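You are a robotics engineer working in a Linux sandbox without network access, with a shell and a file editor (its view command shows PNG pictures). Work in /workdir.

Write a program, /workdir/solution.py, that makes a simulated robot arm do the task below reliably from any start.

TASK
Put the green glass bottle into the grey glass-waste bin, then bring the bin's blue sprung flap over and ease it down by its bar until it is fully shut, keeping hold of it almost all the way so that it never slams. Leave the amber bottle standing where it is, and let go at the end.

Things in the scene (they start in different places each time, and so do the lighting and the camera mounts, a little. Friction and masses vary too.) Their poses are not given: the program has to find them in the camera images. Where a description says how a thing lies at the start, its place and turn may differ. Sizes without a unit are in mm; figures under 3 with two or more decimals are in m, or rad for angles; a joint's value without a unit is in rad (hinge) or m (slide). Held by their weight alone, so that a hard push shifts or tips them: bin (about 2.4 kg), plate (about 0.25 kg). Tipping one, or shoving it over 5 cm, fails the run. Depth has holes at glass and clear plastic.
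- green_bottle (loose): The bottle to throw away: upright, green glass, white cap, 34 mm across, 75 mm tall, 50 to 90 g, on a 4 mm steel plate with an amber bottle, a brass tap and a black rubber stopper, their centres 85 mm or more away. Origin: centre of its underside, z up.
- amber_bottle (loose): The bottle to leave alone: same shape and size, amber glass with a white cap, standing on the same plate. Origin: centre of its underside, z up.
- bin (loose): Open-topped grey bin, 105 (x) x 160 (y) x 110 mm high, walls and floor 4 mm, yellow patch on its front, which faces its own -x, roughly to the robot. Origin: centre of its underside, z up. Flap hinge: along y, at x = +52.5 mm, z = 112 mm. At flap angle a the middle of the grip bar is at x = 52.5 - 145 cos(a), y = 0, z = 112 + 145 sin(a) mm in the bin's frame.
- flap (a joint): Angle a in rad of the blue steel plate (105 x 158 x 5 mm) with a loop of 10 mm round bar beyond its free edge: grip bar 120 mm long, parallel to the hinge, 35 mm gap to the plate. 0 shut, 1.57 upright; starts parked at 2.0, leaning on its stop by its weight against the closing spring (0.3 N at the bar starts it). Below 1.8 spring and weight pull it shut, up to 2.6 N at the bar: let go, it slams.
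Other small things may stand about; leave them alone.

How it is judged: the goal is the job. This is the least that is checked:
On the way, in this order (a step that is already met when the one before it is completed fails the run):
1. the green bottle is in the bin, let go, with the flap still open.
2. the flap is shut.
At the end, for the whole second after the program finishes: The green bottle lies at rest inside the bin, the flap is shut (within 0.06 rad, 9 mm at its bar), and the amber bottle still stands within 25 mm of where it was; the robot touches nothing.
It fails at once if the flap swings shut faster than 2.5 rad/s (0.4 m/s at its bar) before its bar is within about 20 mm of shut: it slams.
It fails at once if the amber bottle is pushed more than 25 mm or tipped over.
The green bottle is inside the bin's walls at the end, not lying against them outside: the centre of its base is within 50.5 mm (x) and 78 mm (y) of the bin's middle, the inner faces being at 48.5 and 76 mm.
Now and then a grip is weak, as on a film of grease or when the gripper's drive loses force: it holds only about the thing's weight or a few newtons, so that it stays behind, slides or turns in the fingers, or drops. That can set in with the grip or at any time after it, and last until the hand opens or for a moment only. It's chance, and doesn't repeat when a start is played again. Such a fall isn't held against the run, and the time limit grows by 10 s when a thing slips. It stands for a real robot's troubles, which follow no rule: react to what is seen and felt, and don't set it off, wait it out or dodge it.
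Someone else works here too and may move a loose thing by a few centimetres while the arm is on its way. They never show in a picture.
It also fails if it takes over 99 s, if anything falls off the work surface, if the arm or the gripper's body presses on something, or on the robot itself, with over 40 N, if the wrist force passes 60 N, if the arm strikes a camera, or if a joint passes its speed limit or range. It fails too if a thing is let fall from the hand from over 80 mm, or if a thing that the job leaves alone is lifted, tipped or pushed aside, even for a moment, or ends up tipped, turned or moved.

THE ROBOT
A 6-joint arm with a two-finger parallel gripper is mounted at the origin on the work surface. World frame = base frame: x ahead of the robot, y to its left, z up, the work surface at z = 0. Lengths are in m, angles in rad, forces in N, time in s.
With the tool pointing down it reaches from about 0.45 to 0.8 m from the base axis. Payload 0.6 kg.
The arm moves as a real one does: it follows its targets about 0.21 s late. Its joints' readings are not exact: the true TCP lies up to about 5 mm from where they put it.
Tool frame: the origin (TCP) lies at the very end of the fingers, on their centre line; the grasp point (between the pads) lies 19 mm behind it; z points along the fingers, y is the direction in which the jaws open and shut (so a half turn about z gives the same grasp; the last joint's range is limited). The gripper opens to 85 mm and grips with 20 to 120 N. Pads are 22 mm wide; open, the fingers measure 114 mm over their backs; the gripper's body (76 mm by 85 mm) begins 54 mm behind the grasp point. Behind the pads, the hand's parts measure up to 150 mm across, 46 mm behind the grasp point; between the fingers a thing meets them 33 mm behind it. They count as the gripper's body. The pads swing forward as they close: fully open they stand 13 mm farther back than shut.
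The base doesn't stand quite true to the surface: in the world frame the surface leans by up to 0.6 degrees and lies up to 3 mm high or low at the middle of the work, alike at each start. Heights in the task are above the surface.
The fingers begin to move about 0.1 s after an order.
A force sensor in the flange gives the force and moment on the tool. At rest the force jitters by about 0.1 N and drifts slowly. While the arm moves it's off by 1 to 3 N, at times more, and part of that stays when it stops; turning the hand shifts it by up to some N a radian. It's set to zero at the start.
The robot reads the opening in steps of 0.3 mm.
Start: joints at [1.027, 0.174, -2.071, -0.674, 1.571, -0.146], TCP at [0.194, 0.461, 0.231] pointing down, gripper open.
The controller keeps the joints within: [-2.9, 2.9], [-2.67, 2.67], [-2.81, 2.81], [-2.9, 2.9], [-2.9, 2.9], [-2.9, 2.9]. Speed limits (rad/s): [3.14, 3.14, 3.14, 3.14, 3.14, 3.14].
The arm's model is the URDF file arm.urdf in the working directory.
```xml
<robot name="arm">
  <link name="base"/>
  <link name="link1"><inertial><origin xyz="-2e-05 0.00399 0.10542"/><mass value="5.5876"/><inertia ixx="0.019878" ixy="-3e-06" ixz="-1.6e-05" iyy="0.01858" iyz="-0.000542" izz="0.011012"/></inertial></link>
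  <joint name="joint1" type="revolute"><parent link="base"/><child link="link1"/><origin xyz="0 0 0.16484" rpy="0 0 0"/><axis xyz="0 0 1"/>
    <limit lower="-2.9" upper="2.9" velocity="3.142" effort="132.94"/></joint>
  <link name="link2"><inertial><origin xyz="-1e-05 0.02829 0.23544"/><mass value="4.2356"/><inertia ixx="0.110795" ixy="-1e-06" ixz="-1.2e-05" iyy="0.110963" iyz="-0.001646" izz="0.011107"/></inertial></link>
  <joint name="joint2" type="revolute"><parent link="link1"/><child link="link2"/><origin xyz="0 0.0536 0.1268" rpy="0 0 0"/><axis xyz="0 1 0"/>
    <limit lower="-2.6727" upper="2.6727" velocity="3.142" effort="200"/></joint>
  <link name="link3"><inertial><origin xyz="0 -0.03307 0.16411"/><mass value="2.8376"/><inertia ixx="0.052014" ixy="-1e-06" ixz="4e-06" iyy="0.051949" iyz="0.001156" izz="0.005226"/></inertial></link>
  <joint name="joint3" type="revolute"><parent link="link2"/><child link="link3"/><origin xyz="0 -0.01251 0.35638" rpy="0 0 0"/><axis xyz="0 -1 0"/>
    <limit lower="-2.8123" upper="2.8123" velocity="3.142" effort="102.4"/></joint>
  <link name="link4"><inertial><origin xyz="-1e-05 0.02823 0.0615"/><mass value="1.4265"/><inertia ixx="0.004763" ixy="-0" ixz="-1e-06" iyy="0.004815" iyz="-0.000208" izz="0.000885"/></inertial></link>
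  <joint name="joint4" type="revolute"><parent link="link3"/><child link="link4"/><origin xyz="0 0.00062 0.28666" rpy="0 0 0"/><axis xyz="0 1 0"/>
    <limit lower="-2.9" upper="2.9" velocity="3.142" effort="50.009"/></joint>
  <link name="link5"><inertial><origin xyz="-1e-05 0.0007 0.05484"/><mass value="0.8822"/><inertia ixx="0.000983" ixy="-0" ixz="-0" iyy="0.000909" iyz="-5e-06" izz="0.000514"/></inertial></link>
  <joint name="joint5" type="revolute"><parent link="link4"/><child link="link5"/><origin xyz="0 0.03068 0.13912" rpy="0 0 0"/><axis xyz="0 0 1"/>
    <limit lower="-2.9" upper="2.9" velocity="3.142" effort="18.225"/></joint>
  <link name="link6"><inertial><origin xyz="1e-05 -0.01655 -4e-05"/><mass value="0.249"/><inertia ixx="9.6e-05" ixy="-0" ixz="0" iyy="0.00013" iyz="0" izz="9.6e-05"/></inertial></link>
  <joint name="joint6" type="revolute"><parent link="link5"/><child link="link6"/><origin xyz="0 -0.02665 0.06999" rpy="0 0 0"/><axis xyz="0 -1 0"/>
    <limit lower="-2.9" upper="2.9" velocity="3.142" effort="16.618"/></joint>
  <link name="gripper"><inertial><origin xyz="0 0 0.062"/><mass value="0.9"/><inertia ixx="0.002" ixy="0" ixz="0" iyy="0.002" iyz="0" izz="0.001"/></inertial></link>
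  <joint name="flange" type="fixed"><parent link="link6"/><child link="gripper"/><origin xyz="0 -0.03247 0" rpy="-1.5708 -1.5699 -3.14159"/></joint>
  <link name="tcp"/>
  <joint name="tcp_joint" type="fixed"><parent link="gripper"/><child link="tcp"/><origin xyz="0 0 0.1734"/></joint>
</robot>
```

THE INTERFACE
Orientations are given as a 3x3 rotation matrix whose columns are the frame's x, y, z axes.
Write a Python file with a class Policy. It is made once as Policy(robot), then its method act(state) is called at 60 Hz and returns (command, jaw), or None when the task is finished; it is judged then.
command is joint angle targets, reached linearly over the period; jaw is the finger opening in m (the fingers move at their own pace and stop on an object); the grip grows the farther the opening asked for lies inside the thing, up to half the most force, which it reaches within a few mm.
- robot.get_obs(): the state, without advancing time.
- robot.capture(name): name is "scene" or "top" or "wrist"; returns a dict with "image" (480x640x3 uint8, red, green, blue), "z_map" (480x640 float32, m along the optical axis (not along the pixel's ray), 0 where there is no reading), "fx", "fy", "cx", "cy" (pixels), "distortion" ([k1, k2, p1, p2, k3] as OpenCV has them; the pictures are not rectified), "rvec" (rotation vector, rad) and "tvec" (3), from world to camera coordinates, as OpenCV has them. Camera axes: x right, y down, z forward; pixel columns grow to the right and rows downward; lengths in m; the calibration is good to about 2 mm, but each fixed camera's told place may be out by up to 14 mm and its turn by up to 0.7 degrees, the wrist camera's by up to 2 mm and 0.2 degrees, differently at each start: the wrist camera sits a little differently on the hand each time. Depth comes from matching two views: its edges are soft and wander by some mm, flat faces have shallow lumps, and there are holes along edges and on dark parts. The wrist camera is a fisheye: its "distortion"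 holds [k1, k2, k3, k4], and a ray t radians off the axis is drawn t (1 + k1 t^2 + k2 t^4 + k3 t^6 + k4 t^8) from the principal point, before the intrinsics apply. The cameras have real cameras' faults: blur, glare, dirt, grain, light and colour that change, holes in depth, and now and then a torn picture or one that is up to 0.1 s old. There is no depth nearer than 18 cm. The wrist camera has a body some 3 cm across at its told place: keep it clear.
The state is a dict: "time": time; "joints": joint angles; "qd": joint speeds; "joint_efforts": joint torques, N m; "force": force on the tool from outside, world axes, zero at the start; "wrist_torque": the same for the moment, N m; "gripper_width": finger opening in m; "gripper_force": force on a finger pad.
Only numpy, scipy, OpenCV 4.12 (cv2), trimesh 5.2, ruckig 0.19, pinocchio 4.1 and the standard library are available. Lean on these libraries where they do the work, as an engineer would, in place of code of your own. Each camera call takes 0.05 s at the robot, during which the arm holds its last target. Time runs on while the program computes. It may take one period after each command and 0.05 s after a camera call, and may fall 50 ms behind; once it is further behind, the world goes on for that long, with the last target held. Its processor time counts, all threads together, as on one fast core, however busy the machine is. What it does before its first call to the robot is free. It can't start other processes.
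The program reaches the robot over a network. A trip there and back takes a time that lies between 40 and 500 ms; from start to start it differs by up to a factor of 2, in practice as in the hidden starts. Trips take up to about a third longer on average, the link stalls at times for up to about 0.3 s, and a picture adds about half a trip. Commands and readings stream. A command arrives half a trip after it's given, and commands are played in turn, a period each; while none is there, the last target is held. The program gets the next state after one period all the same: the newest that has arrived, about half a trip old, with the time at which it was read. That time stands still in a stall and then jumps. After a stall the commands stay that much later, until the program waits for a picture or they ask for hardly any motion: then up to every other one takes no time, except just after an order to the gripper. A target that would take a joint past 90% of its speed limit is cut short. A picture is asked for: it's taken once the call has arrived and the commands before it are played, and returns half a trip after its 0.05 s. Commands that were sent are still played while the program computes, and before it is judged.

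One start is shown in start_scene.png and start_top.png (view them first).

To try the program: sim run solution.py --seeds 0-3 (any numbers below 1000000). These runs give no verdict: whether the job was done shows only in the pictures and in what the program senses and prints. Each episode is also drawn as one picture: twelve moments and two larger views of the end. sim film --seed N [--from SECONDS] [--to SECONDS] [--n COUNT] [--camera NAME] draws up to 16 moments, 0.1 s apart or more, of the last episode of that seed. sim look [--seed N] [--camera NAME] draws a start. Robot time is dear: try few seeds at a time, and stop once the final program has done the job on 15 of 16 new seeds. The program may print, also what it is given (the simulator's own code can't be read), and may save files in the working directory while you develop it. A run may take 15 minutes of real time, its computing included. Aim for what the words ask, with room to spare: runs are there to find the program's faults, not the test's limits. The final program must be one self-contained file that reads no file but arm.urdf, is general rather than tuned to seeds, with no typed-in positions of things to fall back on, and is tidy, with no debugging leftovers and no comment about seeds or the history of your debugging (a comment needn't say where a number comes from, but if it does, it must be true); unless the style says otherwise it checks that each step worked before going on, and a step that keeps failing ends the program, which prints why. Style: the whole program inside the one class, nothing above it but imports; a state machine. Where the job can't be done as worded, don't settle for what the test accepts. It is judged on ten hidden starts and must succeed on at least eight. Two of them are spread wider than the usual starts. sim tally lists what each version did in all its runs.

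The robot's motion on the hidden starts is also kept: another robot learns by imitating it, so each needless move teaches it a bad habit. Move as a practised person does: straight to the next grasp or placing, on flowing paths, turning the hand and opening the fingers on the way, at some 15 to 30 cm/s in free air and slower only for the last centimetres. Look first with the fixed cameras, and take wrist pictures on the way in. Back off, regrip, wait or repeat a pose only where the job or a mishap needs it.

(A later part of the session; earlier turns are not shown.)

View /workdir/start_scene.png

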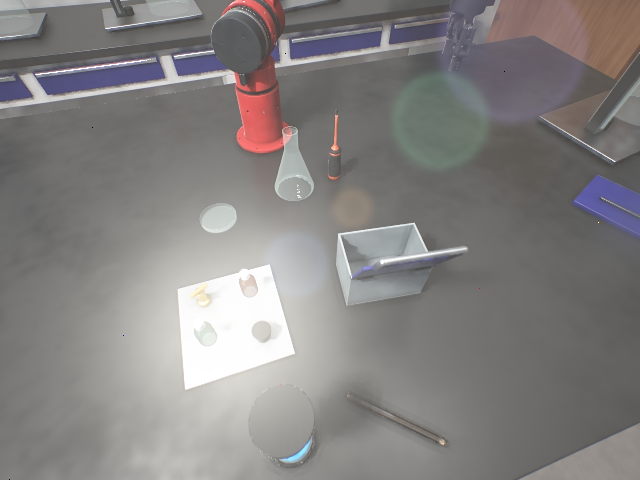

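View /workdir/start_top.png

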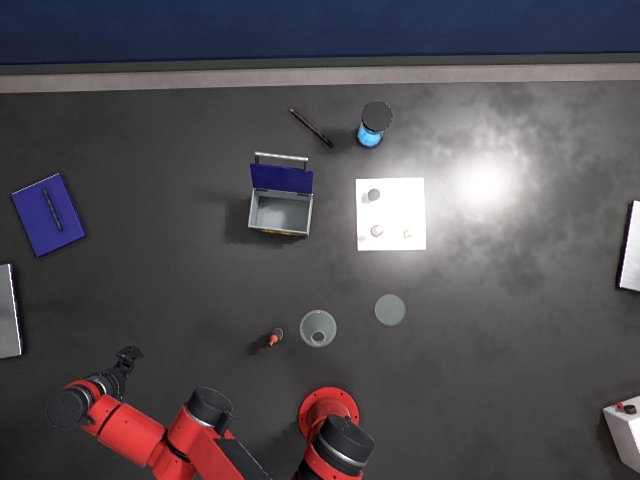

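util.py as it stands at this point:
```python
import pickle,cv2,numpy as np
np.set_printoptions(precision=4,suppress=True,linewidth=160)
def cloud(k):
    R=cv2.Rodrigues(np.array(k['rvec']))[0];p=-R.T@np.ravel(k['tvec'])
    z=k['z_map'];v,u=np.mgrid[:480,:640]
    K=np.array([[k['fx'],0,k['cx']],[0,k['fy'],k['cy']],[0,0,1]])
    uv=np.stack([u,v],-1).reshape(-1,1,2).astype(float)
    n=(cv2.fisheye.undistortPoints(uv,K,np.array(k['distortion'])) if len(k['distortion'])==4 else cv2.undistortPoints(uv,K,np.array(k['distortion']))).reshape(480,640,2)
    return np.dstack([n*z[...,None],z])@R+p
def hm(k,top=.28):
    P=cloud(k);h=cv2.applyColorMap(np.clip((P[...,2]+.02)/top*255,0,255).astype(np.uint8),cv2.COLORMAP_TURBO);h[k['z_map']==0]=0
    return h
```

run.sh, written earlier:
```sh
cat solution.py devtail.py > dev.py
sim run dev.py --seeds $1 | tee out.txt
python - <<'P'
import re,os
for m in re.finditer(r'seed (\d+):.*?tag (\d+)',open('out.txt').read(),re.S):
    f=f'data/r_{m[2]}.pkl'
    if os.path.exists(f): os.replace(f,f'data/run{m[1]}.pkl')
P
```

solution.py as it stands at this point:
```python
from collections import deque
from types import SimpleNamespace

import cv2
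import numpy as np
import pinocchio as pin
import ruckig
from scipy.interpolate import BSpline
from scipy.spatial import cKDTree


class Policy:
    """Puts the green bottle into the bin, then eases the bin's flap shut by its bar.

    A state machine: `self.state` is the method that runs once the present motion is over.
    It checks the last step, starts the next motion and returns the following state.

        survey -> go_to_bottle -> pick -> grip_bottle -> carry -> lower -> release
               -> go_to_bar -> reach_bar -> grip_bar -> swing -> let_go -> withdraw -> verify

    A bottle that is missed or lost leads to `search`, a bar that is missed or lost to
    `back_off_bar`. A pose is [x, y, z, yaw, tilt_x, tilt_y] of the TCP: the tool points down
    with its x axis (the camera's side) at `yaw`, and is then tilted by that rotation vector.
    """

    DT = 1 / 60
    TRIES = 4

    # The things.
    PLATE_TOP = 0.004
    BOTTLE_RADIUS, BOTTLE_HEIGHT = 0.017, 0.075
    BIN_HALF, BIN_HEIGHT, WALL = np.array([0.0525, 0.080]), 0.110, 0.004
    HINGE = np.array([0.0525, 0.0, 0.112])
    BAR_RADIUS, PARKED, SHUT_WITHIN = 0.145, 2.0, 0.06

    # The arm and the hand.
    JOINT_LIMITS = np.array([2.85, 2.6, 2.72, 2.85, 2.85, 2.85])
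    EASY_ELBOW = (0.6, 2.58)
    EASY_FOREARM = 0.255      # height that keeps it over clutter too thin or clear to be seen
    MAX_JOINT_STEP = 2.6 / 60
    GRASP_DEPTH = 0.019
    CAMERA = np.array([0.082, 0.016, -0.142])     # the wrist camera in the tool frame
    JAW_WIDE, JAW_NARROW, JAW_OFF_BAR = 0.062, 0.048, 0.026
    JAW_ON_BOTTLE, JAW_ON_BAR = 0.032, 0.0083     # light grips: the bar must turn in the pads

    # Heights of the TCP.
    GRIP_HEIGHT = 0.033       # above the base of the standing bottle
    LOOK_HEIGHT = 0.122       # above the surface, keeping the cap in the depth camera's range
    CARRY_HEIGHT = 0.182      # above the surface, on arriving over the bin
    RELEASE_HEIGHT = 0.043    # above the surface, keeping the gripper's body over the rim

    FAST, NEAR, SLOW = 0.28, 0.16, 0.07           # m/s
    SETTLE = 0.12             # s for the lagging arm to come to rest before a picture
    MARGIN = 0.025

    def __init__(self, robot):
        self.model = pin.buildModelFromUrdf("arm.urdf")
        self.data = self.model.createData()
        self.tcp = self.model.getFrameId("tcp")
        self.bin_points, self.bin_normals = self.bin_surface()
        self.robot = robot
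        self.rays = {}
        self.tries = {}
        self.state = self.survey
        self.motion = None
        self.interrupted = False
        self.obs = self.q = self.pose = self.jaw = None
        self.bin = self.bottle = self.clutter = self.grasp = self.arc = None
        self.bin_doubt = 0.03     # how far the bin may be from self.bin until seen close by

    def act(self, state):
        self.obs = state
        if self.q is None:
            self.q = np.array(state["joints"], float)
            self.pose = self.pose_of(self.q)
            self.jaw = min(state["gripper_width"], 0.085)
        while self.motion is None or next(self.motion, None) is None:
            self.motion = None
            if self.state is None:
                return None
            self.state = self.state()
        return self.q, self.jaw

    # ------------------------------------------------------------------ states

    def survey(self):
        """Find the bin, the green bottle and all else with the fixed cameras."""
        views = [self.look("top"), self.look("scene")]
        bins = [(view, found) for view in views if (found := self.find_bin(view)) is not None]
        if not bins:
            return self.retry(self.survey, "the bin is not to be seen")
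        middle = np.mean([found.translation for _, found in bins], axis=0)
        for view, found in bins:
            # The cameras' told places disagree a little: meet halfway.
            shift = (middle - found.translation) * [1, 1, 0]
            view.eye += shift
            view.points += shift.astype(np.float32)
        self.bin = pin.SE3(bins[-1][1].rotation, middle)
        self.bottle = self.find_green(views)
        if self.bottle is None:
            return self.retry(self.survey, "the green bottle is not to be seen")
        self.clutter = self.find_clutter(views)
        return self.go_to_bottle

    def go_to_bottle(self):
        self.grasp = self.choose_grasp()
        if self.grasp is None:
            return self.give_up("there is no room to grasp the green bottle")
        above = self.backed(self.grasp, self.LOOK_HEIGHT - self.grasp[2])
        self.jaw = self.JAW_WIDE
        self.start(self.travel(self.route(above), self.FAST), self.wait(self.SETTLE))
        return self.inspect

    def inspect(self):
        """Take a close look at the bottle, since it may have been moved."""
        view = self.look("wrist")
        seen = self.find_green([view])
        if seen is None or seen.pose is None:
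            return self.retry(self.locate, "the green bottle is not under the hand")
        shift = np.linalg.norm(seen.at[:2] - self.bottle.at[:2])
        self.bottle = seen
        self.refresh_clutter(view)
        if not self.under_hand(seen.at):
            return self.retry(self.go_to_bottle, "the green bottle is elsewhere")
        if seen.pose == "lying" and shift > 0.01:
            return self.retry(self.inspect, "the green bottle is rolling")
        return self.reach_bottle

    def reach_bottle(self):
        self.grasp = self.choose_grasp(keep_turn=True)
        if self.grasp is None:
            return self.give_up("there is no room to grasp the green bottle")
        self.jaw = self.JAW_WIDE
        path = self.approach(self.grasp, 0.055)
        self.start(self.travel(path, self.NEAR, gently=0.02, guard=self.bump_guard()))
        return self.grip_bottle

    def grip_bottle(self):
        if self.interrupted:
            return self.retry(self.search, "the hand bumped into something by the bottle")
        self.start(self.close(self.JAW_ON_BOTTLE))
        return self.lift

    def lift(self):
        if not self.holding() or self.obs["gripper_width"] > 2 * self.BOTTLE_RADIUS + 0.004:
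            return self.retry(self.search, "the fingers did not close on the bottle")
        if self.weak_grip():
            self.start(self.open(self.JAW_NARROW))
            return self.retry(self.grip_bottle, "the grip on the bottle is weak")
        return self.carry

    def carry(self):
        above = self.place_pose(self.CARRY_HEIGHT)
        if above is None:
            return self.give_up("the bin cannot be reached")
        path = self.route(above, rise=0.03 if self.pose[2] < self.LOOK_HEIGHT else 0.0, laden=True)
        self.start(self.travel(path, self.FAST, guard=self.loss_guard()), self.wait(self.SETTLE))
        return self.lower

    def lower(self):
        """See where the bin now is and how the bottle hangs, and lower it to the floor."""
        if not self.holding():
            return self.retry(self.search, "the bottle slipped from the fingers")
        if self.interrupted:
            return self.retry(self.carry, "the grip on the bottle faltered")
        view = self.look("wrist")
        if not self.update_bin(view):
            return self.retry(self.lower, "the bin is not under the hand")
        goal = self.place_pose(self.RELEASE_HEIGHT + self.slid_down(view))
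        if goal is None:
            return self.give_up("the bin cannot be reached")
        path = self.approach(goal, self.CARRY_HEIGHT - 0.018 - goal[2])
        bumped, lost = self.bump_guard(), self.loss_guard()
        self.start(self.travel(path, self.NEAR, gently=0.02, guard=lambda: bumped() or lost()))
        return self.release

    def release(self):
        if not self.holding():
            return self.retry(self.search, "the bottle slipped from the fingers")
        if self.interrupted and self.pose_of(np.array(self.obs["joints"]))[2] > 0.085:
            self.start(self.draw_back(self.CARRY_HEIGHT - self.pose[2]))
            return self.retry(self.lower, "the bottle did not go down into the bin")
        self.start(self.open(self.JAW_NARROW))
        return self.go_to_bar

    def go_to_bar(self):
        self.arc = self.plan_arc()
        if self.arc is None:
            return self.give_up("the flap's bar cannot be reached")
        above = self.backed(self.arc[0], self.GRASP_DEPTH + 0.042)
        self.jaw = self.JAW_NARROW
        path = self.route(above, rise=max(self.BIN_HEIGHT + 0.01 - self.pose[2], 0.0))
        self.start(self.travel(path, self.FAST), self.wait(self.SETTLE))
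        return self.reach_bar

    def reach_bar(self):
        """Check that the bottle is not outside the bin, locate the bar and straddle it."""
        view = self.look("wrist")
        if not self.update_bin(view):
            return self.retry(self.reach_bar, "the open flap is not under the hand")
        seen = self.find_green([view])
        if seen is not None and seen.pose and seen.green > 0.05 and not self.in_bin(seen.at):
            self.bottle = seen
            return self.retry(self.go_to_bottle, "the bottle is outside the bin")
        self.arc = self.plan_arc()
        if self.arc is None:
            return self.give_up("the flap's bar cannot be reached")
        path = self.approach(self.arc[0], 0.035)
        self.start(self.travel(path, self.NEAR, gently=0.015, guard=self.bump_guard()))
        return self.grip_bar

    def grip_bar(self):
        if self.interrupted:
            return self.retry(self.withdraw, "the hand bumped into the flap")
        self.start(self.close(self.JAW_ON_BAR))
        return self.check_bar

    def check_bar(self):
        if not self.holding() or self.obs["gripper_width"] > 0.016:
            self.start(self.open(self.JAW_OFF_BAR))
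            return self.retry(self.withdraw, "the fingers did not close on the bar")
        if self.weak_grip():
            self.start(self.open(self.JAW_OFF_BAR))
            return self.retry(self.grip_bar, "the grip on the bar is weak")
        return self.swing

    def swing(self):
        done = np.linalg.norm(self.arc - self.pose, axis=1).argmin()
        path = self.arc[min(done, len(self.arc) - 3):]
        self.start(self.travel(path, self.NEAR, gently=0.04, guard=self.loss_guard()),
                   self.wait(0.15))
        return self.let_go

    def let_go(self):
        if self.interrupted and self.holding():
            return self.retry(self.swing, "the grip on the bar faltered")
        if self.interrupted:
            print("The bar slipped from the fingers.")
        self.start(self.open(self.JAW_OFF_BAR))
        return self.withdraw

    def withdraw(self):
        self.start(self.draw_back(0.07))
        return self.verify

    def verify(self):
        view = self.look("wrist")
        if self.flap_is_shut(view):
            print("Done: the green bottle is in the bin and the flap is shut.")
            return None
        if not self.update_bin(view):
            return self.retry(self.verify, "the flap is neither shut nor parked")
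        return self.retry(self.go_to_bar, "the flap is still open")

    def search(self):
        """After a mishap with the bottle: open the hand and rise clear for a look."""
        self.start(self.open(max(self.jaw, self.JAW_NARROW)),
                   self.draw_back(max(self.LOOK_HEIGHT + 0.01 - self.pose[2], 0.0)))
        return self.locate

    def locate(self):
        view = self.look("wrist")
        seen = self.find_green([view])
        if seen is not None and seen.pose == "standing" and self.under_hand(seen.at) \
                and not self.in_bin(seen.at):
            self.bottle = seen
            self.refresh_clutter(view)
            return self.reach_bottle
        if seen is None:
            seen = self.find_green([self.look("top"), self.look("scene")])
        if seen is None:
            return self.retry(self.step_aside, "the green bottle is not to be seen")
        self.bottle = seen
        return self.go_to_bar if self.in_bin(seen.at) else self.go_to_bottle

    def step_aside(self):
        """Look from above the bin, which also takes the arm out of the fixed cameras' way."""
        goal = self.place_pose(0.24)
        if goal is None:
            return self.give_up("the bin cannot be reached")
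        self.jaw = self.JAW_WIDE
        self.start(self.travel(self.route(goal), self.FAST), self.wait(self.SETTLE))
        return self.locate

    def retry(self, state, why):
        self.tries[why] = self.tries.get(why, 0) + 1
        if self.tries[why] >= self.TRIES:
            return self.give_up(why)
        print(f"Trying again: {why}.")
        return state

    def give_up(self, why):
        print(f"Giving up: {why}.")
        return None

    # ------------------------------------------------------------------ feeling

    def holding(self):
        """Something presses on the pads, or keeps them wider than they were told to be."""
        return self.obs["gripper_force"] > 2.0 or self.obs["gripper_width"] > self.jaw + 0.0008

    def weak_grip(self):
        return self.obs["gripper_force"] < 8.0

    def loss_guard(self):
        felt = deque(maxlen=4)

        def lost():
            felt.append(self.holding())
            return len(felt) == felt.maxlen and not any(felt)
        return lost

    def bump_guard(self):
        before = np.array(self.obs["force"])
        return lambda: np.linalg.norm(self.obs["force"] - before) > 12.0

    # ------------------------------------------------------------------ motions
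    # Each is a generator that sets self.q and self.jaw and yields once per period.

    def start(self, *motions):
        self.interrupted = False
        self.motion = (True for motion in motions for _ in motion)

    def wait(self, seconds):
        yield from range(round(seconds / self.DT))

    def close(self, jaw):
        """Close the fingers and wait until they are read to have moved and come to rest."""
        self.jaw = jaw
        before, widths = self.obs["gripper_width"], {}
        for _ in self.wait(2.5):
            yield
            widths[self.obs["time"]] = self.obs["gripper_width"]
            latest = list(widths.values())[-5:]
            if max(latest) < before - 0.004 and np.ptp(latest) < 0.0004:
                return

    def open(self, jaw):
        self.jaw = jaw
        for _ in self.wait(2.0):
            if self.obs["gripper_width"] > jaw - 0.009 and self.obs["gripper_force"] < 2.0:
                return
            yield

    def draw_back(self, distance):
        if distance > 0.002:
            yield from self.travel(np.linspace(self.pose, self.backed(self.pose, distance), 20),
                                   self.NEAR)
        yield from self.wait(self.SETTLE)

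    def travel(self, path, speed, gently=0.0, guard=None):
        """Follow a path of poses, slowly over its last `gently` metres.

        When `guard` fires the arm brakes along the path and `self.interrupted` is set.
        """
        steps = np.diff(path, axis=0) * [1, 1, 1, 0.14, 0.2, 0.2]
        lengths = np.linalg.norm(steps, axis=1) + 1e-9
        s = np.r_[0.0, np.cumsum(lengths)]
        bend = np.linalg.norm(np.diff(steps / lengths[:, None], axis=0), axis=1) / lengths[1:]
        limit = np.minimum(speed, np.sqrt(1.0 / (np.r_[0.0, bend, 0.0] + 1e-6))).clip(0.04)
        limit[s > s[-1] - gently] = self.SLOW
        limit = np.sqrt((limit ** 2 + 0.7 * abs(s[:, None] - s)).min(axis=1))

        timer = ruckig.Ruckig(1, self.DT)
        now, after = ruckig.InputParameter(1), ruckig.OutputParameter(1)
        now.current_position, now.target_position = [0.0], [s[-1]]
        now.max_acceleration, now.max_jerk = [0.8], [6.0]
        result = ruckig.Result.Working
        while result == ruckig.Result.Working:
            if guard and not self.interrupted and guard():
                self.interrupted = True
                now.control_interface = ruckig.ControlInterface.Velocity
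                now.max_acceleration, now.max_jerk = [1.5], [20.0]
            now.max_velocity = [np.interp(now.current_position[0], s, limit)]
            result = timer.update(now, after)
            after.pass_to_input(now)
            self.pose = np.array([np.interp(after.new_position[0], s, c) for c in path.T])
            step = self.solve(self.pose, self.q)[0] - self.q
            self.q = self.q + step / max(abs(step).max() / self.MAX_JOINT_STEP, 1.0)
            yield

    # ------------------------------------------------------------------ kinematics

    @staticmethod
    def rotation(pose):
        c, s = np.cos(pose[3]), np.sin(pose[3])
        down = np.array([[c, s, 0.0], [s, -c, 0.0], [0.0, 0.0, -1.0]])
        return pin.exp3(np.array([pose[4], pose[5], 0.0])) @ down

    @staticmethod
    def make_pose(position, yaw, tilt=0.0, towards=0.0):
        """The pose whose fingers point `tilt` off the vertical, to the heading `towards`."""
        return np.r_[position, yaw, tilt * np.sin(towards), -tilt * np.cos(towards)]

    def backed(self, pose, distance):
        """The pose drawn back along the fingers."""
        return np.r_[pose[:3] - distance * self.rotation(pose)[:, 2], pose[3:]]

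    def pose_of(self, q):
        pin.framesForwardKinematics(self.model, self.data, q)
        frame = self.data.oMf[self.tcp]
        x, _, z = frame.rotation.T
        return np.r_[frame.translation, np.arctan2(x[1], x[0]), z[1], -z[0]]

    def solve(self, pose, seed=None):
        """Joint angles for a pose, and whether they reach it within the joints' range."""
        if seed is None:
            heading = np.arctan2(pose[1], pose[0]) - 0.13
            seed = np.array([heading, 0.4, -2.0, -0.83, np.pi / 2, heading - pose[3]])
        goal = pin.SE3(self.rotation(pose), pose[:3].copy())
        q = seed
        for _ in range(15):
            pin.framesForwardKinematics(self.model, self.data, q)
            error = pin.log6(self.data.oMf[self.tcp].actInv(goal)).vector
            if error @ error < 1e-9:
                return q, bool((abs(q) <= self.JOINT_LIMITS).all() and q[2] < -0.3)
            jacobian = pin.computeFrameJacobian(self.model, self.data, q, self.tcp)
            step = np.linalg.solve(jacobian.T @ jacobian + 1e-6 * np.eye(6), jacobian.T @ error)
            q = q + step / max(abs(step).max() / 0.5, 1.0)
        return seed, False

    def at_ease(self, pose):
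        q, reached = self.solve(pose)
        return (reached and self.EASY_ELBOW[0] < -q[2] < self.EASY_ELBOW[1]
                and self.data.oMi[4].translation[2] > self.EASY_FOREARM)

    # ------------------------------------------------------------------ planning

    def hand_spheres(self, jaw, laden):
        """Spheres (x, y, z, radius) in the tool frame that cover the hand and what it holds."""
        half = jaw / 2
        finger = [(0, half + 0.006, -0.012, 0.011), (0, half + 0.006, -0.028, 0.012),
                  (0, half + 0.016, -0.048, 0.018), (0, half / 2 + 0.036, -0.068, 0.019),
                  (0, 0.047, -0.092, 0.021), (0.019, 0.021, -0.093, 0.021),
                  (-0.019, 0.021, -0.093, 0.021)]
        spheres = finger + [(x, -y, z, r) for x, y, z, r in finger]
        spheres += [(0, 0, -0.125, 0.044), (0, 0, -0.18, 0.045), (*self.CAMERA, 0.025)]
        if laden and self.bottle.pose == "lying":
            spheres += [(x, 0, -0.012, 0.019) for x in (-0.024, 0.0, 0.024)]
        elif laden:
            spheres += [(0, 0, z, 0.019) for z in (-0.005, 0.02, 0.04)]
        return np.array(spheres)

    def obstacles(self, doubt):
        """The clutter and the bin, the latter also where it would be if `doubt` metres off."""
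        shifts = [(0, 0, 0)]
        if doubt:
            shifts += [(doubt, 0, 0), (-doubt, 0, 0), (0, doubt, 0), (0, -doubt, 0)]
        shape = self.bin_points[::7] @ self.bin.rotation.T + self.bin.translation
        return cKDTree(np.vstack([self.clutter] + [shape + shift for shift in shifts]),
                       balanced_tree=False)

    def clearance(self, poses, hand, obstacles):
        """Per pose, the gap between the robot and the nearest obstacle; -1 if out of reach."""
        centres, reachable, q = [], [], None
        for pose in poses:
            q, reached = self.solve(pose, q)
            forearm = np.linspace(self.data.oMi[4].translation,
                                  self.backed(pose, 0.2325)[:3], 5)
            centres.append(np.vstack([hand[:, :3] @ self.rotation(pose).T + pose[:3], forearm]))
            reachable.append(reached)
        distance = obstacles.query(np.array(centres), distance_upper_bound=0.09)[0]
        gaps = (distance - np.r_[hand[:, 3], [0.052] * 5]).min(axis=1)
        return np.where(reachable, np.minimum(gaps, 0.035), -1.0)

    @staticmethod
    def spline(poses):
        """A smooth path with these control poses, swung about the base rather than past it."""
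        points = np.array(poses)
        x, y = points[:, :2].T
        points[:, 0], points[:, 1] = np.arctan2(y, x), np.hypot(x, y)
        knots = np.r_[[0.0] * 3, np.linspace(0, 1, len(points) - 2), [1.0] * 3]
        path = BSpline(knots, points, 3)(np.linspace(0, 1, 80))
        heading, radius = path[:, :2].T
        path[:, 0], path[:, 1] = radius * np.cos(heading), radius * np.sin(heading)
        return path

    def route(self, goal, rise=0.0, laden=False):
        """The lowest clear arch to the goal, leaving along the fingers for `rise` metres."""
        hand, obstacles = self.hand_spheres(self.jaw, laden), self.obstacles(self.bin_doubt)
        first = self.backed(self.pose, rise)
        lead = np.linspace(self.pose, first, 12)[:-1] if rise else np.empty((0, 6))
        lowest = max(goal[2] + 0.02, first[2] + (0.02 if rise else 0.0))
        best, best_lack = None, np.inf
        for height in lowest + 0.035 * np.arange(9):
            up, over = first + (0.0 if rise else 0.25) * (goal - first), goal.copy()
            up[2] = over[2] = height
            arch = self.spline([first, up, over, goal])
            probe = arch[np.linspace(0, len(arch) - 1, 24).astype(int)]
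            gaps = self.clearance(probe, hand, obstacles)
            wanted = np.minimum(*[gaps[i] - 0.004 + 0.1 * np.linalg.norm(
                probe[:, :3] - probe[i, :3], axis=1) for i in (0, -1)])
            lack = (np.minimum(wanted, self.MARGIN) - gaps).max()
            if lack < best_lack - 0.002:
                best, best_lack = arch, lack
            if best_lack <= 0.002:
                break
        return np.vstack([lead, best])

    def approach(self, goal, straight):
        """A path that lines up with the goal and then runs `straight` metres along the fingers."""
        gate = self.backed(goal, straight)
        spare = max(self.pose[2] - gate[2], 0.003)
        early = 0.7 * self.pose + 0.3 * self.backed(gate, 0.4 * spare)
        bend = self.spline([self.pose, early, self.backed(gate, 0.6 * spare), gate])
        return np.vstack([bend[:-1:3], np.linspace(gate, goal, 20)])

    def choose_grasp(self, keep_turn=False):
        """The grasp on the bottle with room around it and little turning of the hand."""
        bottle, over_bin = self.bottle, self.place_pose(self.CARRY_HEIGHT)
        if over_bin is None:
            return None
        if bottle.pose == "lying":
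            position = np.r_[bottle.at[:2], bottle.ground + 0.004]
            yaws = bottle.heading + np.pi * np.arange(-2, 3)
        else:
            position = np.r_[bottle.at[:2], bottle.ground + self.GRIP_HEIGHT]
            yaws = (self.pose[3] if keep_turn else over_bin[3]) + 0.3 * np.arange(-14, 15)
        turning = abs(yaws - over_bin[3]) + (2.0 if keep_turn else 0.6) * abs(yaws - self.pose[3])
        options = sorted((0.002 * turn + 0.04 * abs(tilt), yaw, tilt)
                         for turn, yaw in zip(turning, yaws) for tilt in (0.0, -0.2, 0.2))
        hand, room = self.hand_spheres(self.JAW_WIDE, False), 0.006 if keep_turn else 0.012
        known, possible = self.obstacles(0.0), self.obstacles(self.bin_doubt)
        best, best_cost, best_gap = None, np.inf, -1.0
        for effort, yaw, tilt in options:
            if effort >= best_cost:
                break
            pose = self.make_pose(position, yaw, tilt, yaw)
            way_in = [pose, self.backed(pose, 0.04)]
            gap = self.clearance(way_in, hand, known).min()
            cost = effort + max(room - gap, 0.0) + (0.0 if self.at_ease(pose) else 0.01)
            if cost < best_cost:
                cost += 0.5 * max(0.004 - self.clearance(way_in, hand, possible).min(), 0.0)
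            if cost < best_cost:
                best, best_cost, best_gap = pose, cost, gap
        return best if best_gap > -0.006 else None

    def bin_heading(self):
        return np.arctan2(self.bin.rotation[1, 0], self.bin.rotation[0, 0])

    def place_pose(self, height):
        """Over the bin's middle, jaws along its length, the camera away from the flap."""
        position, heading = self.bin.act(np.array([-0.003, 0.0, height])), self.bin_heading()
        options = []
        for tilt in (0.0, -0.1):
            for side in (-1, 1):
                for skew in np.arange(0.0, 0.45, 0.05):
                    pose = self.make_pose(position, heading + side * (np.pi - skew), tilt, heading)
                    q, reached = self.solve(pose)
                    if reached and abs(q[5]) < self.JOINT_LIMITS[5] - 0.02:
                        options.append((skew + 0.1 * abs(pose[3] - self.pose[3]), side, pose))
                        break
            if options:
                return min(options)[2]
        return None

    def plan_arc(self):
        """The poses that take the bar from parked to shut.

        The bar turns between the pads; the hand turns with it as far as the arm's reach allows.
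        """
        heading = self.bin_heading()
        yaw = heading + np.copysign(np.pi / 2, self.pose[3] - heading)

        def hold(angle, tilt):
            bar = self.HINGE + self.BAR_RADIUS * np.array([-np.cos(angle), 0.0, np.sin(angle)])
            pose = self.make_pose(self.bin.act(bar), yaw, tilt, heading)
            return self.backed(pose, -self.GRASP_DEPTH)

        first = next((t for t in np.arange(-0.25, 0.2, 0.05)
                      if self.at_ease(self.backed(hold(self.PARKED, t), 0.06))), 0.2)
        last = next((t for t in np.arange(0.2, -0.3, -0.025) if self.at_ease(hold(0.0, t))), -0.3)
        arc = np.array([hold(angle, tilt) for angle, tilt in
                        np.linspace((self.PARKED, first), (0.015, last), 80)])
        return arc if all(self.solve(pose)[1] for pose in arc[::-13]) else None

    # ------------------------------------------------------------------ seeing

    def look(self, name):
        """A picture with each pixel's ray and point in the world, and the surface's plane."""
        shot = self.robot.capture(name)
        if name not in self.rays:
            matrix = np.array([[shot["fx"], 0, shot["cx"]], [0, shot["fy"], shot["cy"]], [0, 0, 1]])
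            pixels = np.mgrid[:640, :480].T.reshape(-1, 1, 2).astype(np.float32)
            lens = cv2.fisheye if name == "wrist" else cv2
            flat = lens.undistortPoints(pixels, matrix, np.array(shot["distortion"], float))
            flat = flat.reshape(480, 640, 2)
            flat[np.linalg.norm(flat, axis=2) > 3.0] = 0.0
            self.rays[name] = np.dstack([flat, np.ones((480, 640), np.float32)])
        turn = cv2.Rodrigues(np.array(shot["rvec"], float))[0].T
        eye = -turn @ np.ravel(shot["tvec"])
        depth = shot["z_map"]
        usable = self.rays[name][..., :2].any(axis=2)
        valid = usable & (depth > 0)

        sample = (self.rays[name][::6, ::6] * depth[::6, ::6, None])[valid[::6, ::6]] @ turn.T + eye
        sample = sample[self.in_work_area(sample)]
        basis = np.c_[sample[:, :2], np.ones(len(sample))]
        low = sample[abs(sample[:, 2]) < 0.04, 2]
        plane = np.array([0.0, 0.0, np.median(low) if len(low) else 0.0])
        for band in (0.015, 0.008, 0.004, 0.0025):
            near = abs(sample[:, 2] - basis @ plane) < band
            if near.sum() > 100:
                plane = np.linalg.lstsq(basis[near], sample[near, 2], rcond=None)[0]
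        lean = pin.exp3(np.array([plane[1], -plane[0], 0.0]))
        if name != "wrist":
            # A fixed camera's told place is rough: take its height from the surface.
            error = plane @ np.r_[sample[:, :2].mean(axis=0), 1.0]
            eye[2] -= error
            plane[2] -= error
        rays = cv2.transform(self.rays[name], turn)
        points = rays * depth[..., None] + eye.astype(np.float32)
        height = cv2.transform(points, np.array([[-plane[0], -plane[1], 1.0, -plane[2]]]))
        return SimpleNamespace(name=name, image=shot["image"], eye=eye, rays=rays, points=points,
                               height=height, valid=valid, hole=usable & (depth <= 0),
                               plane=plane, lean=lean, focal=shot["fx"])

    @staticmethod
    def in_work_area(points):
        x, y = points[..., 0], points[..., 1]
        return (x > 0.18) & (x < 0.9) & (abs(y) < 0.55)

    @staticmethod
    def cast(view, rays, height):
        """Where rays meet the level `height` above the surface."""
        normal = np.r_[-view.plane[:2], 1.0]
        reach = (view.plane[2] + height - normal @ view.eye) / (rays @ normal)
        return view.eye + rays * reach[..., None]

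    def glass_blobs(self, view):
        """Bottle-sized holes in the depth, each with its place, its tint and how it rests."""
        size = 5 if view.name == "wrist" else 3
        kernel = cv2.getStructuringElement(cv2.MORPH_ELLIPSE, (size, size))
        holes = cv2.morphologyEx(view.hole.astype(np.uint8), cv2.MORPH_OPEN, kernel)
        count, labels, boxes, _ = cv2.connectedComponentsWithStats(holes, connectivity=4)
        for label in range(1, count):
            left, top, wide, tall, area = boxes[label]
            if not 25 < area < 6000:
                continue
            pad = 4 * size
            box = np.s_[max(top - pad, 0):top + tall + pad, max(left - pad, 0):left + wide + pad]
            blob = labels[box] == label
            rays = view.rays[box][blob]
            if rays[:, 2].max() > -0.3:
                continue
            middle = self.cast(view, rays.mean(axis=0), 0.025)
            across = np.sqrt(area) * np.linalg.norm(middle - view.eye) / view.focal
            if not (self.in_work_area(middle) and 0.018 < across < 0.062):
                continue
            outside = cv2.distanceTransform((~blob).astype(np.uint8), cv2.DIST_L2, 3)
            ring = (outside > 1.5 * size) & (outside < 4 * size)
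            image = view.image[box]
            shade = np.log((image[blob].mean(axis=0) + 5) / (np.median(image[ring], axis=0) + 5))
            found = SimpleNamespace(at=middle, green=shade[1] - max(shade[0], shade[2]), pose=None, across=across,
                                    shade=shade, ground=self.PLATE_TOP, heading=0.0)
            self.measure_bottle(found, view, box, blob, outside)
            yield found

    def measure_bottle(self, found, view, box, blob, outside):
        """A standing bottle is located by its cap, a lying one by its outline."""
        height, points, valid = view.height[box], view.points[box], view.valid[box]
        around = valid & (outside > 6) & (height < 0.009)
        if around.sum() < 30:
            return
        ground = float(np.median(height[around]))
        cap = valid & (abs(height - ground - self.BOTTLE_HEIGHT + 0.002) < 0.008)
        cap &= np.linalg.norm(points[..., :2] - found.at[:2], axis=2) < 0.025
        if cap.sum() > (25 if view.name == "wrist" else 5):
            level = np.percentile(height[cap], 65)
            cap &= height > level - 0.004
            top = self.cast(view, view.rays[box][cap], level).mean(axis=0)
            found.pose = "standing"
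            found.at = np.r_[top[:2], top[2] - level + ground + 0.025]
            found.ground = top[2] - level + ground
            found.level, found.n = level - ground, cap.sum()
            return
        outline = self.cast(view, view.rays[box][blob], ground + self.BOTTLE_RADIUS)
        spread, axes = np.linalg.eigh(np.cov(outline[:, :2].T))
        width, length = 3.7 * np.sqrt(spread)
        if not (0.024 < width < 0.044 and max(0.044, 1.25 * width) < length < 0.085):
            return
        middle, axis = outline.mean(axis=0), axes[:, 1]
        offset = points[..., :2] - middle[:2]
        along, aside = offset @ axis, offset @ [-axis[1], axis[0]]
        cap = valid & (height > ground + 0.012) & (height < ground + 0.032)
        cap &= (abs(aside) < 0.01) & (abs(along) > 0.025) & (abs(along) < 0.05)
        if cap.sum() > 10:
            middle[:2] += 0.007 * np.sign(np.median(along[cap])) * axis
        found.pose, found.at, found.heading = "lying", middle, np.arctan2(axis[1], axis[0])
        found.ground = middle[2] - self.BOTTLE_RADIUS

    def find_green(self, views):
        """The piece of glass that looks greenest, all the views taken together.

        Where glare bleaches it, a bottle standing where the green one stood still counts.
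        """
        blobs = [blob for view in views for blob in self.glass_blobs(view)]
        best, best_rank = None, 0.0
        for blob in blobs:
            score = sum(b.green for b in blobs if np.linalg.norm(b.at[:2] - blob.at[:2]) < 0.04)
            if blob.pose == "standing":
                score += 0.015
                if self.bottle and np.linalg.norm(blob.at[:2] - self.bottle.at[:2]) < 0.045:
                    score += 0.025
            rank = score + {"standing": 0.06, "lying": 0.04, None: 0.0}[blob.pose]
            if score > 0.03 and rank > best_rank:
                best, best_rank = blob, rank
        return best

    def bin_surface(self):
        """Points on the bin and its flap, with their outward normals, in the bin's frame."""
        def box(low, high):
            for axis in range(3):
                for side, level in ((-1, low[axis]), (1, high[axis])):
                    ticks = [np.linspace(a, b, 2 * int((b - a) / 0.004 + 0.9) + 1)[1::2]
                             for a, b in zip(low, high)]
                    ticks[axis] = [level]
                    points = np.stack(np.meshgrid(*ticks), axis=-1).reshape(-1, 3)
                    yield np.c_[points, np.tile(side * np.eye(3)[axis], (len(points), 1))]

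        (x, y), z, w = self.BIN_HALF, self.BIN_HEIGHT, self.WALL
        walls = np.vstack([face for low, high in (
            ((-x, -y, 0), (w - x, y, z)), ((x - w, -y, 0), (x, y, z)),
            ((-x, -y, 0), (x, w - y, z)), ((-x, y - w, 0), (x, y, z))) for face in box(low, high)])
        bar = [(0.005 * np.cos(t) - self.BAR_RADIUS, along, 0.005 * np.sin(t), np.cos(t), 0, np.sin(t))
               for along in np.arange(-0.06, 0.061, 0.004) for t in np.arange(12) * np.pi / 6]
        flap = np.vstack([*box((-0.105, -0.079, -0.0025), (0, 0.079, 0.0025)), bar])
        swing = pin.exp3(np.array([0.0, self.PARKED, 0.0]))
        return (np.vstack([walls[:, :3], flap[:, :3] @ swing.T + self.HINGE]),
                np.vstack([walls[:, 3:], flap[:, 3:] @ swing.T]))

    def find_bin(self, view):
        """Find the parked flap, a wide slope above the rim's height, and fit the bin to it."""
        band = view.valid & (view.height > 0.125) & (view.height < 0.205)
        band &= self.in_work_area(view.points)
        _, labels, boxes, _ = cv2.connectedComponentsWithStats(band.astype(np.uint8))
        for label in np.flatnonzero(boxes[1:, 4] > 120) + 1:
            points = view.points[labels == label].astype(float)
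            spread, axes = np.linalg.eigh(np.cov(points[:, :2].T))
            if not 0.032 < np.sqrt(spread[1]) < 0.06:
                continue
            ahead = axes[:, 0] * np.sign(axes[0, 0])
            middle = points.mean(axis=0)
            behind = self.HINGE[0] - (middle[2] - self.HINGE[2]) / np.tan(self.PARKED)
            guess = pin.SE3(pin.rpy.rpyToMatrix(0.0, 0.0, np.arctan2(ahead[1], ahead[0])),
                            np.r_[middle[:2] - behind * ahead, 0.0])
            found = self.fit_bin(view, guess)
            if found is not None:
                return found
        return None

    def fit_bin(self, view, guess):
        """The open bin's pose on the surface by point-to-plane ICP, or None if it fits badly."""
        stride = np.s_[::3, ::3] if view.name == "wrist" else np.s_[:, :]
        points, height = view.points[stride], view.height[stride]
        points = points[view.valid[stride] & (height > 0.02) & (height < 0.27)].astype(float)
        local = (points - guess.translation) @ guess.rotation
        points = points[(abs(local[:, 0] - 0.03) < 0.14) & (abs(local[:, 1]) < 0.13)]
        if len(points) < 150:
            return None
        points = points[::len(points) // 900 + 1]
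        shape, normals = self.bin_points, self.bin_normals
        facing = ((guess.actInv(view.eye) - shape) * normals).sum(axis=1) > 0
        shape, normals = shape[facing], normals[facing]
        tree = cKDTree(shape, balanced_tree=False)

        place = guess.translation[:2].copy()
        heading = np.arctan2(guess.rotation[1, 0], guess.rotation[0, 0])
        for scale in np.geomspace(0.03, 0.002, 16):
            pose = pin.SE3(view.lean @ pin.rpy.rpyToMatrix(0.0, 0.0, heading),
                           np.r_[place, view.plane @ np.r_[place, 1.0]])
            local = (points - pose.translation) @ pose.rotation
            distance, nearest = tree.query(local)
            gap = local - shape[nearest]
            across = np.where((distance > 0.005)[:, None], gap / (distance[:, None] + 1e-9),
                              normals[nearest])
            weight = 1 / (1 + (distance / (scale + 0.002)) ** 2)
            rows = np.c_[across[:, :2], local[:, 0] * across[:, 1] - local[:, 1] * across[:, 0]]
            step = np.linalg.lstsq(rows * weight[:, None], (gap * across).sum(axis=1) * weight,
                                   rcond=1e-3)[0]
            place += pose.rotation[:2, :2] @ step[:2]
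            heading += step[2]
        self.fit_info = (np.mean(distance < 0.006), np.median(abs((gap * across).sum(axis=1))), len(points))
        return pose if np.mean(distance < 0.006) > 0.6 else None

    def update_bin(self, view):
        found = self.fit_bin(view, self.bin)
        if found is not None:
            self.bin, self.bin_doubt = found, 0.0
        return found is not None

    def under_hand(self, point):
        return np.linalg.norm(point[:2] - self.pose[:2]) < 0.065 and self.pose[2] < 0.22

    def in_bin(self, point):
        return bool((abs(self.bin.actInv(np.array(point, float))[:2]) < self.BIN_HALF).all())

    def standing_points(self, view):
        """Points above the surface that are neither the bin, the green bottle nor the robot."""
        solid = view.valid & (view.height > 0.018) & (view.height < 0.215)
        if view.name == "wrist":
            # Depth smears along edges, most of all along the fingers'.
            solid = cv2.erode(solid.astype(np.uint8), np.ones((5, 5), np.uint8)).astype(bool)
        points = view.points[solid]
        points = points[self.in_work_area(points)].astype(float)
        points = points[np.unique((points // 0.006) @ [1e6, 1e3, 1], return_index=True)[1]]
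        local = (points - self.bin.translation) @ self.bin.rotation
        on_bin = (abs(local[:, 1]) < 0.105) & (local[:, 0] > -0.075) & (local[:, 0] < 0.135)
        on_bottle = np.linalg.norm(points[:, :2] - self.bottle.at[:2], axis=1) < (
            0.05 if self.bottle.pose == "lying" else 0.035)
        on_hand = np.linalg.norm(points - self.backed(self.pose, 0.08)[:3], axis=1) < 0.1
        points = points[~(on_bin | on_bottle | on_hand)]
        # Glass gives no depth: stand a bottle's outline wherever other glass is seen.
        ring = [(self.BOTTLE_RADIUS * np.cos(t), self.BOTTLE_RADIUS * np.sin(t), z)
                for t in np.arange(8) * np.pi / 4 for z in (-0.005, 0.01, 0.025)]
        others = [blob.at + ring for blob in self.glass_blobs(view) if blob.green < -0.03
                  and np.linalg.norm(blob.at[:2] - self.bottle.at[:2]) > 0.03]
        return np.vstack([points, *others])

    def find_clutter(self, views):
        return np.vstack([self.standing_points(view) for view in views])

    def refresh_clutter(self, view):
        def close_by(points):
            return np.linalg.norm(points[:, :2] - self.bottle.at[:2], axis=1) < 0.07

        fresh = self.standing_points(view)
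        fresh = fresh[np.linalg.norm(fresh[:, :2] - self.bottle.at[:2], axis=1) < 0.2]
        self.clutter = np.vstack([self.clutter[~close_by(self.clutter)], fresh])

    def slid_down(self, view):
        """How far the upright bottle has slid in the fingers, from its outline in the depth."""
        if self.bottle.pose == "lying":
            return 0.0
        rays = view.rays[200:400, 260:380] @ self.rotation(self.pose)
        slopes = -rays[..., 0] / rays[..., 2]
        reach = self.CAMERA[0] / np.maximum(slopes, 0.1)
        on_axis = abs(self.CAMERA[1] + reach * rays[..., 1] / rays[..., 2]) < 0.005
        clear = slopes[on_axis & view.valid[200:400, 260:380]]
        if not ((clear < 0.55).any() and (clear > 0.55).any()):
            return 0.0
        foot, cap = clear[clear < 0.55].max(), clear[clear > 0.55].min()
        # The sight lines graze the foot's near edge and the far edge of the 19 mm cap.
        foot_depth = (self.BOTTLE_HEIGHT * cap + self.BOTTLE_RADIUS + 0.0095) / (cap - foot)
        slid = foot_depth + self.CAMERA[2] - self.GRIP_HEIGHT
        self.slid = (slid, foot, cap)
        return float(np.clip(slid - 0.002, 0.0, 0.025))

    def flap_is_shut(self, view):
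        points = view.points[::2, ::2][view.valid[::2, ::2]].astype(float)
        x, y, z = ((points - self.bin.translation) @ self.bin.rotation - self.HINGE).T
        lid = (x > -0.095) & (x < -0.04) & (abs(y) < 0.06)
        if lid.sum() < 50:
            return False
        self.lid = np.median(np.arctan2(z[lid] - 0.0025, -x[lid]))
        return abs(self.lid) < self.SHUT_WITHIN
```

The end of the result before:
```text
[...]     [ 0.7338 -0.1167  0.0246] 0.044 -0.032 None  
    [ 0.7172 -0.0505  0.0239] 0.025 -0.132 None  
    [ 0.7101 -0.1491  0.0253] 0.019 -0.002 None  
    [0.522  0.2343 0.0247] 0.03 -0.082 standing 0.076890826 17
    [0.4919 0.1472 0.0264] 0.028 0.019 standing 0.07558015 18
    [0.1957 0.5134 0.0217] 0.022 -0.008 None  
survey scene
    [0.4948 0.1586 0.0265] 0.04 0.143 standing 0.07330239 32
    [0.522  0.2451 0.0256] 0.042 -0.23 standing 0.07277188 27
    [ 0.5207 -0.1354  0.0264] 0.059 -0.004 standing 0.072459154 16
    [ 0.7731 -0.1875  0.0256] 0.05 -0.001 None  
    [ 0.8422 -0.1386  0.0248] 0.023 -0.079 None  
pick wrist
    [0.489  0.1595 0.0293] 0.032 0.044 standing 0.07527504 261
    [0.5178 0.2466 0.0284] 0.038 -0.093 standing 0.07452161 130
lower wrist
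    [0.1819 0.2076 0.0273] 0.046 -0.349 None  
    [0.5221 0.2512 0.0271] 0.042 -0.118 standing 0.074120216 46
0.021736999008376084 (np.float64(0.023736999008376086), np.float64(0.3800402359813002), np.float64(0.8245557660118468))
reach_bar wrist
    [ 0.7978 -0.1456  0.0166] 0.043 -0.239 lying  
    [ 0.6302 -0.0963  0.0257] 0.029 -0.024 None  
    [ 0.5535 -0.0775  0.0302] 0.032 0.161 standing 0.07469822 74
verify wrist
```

```bash
cd /workdir; python - <<'E'
from util import *
from solution import Policy
d=pickle.load(open('data/run3.pkl','rb'))
class R:
    def capture(s,n): return s.k
r=R();p=Policy(r)
c,n,k,o,pose,b=d['shots'][3]
r.k=k;v=p.look(n);p.pose=pose
R_=cv2.Rodrigues(np.array(k['rvec']))[0].T
print(p.rotation(pose).T@R_, p.rotation(pose).T@(v.eye-pose[:3]))
rays=v.rays@p.rotation(pose)
for row in list(range(254,264))+list(range(335,355)):
    sl=-rays[row,:,0]/rays[row,:,2];lat=.016+.082/sl*rays[row,:,1]/rays[row,:,2]
    m=np.flatnonzero((abs(lat)<.005)&(abs(np.arange(640)-320)<60))
    print(row,m[[0,-1]],sl[m].mean().round(3),''.join('#' if x else '.' for x in v.valid[row,m]))
E
```

```text
[[ 0.0266 -0.9484 -0.3161]
 [ 0.9996  0.0244  0.0109]
 [-0.0026 -0.3162  0.9487]] [ 0.0843  0.0176 -0.1427]
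254 [296 305] 0.356 ##########
255 [295 305] 0.361 ###########
256 [295 304] 0.365 ##########
257 [295 304] 0.37 #######.##
258 [295 304] 0.375 ##########
259 [294 304] 0.379 ####.....##
260 [294 304] 0.384 ...........
261 [294 304] 0.389 ...........
262 [294 304] 0.393 ...........
263 [293 303] 0.398 ...........
335 [275 293] 0.8 ...................
336 [275 293] 0.807 ...................
337 [275 293] 0.814 ...................
338 [274 293] 0.821 #...................
339 [274 292] 0.828 ##.................
340 [274 292] 0.835 ###................
341 [274 292] 0.842 ####...............
342 [273 292] 0.849 ######..............
343 [273 292] 0.856 ######..............
344 [273 292] 0.863 #######.............
345 [273 292] 0.87 #######.............
346 [272 291] 0.878 #########...........
347 [272 291] 0.885 ##########..........
348 [272 291] 0.893 #############.......
349 [272 291] 0.9 ####################
350 [271 291] 0.908 #####################
351 [271 291] 0.916 #####################
352 [271 291] 0.923 #####################
353 [271 291] 0.931 #####################
354 [270 290] 0.939 #####################
```

```bash
cd /workdir; python - <<'E'
s=open('solution.py').read()
i=s.index("        rays = view.rays[200");j=s.index("        if not ((clear")
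s=s[:i]+'''        window = np.s_[200:400, 260:380]
        across, down, _ = np.moveaxis(self.rays["wrist"][window], 2, 0)
        slopes = np.tan(self.CAMERA_PITCH + np.arctan(down))
        depth = self.CAMERA[0] / slopes * np.sqrt((1 + slopes ** 2) / (1 + down ** 2))
        on_axis = abs(self.CAMERA[1] + depth * across) < 0.005
        rows = (view.valid[window] & on_axis).sum(axis=1) > 0.8 * on_axis.sum(axis=1)
        clear = (slopes * on_axis).sum(axis=1)[rows] / on_axis.sum(axis=1)[rows]
'''+s[j:]
s=s.replace("    JAW_WIDE,","    CAMERA_PITCH = 0.328                          # of its axis towards the fingers\n    JAW_WIDE,")
open('solution.py','w').write(s)
E
bash run.sh 0-2
```

```text
seed 0: ran (22.76 s, 0.08 s of it while the program computed)
  peaks (forces smoothed over 0.04 s; joint_speed as a share of its limit): {'wrist_N': 10.44, 'joint_speed': 0.48}
  printed:
    0.00 survey cpu=0.18 w=85.4 gf=0 F=[0. 0. 0.] bottle [ 0.5426 -0.1069  0.0286] standing g=0.071 bin [0.575  0.1746 0.    ] -0.246 [  0.9355   0.0012 791.    ]
    0.00 go_to_bottle cpu=0.01 w=85.4 gf=0 F=[0. 0. 0.] grasp [ 0.5426 -0.1069  0.0366  2.2958  0.      0.    ]
    tag 70796
    4.37 inspect cpu=0.06 w=62.1 gf=0 F=[-5.8 -1.2 -0.5] bottle [ 0.5444 -0.1054  0.0315] standing g=0.091
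    4.37 reach_bottle cpu=0.00 w=62.1 gf=0 F=[-5.8 -1.2 -0.5] grasp [ 0.5444 -0.1054  0.0395  2.2958  0.      0.    ]
    5.91 grip_bottle cpu=0.00 w=62.1 gf=0 F=[-4.9 -2.2  0.3]
    6.85 lift cpu=0.00 w=32.6 gf=22 F=[-5.6 -1.5  2.2]
    6.85 carry cpu=0.01 w=32.6 gf=22 F=[-5.6 -1.5  2.2]
    9.18 lower cpu=0.02 w=32.6 gf=22 F=[-5.8 -4.7  0.3] bin [0.5712 0.1794 0.0009] -0.239 [  0.9399   0.0006 649.    ] slid [0.0047 0.3892 0.9208]
    11.21 release cpu=0.00 w=32.6 gf=22 F=[-6.5 -3.7 -1.7]
    11.78 go_to_bar cpu=0.00 w=40.8 gf=0 F=[-5.8 -4.8  0.3]
    14.02 reach_bar cpu=0.03 w=48.0 gf=0 F=[-3.5  0.   1. ] bin [0.5708 0.1764 0.0013] -0.244 [  0.8646   0.0007 827.    ]
    15.64 grip_bar cpu=0.00 w=48.0 gf=0 F=[ 0.4 -0.2 -0.4]
    16.55 check_bar cpu=0.00 w=8.9 gf=27 F=[-3.8  0.2  2.1]
    16.55 swing cpu=0.00 w=8.9 gf=27 F=[-3.8  0.2  2.1]
    19.19 let_go cpu=0.00 w=8.9 gf=29 F=[-7.3  1.5  0.9]
    19.70 withdraw cpu=0.00 w=17.1 gf=0 F=[-1.3 -0.2 -1.6]
    Done: the green bottle is in the bin and the flap is shut.
    20.52 verify cpu=0.02 w=26.1 gf=0 F=[-0.8 -0.8 -0.6] lid -0.010545882596027508
seed 1: ran (20.71 s, 0.07 s of it while the program computed)
  peaks (forces smoothed over 0.04 s; joint_speed as a share of its limit): {'wrist_N': 4.98, 'joint_speed': 0.46}
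  printed:
    0.00 survey cpu=0.17 w=85.4 gf=0 F=[0. 0. 0.] bottle [0.4968 0.2412 0.0294] standing g=0.063 bin [ 0.432  -0.0382  0.0009] 0.226 [  0.9554   0.0009 807.    ]
    0.00 go_to_bottle cpu=0.01 w=85.4 gf=0 F=[0. 0. 0.] grasp [ 0.4968  0.2412  0.0374 -2.3157 -0.      0.    ]
    tag 80073
    3.67 inspect cpu=0.05 w=62.1 gf=0 F=[-3.4  5.9 -0.8] bottle [0.4965 0.2401 0.0284] standing g=0.140
    3.67 reach_bottle cpu=0.00 w=62.1 gf=0 F=[-3.4  5.9 -0.8] grasp [ 0.4965  0.2401  0.0364 -2.3157 -0.      0.    ]
    5.08 grip_bottle cpu=0.00 w=62.1 gf=0 F=[-3.4  6.3 -0.2]
    5.72 lift cpu=0.00 w=32.6 gf=23 F=[-3.1  6.2  2.1]
    5.72 carry cpu=0.02 w=32.6 gf=23 F=[-3.1  6.2  2.1]
    8.56 lower cpu=0.03 w=32.6 gf=23 F=[-1.4  6.4 -1.8] bin [ 0.4348 -0.0445  0.0013] 0.222 [  0.9215   0.0005 624.    ] slid [0.0033 0.3892 0.9285]
    10.36 release cpu=0.00 w=32.6 gf=23 F=[-0.   6.  -0.5]
    10.80 go_to_bar cpu=0.01 w=43.2 gf=0 F=[-0.8  6.1  0.4]
    13.03 reach_bar cpu=0.03 w=48.0 gf=0 F=[-4.6  4.6  1.6] bin [ 0.4325 -0.0427  0.0013] 0.226 [  0.8831   0.0006 479.    ]
    14.37 grip_bar cpu=0.00 w=48.0 gf=0 F=[-5.   4.2  0.3]
    15.03 check_bar cpu=0.00 w=8.9 gf=27 F=[-3.9  4.   1.3]
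    15.03 swing cpu=0.00 w=8.9 gf=27 F=[-3.9  4.   1.3]
    17.64 let_go cpu=0.00 w=8.9 gf=27 F=[-5.8  4.  -0.3]
    18.02 withdraw cpu=0.00 w=18.5 gf=0 F=[-4.8  4.1  0.7]
    Done: the green bottle is in the bin and the flap is shut.
    18.88 verify cpu=0.02 w=26.1 gf=0 F=[-4.6  3.5  1.2] lid 0.002339688874970954
seed 2: ran (24.56 s, 0.11 s of it while the program computed)
  peaks (forces smoothed over 0.04 s; joint_speed as a share of its limit): {'wrist_N': 9.11, 'joint_speed': 0.47}; upsets: ['bin was moved 19 mm at 11.1 s']
  printed:
    0.00 survey cpu=0.18 w=85.4 gf=0 F=[0. 0. 0.] bottle [ 0.4666 -0.2869  0.0284] standing g=0.070 bin [0.4227 0.0517 0.0012] -0.200 [  0.9146   0.0011 773.    ]
    0.00 go_to_bottle cpu=0.02 w=85.4 gf=0 F=[0. 0. 0.] grasp [ 0.4666 -0.2869  0.0364  1.2417  0.     -0.    ]
    tag 64972
    5.08 inspect cpu=0.05 w=62.1 gf=0 F=[ 0.8 -1.1 -1.7] bottle [ 0.4654 -0.2934  0.0312] standing g=0.068
    5.08 reach_bottle cpu=0.00 w=62.1 gf=0 F=[ 0.8 -1.1 -1.7] grasp [ 0.4654 -0.2934  0.0392  1.2417  0.     -0.    ]
    6.78 grip_bottle cpu=0.00 w=62.1 gf=0 F=[ 0.8 -0.3  0.2]
    7.62 lift cpu=0.00 w=32.6 gf=24 F=[-0.  -0.2  2.1]
    7.62 carry cpu=0.02 w=32.6 gf=24 F=[-0.  -0.2  2.1]
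    10.74 lower cpu=0.02 w=32.6 gf=23 F=[ 0.3  1.9 -0.2] bin [0.4374 0.0407 0.0006] -0.205 [  0.9303   0.0006 574.    ] slid [0.0033 0.3939 0.9363]
    12.95 release cpu=0.00 w=32.6 gf=23 F=[ 0.2  0.8 -0.1]
    13.61 go_to_bar cpu=0.00 w=43.2 gf=0 F=[-0.4  1.2 -0. ]
    15.70 reach_bar cpu=0.04 w=48.0 gf=0 F=[1.  0.8 1.3] bin [0.4363 0.0378 0.0002] -0.199 [  0.8773   0.0007 750.    ]
    17.41 grip_bar cpu=0.00 w=48.0 gf=0 F=[ 0.2  0.9 -0.3]
    18.31 check_bar cpu=0.00 w=8.9 gf=27 F=[-2.1  0.7  2.7]
    18.31 swing cpu=0.00 w=8.9 gf=27 F=[-2.1  0.7  2.7]
    21.01 let_go cpu=0.00 w=8.9 gf=31 F=[-4.3  1.2  1.5]
    21.61 withdraw cpu=0.00 w=18.5 gf=0 F=[ 0.3 -0.6  0.2]
    Done: the green bottle is in the bin and the flap is shut.
    22.45 verify cpu=0.02 w=26.1 gf=0 F=[-0.5 -0.2 -0.8] lid -0.00019104072110685092
seed 0 drawn, picture: /workdir/pics/film_8_0.png
seed 1 drawn, picture: /workdir/pics/film_8_1.png
seed 2 drawn, picture: /workdir/pics/film_8_2.png
3 run
```

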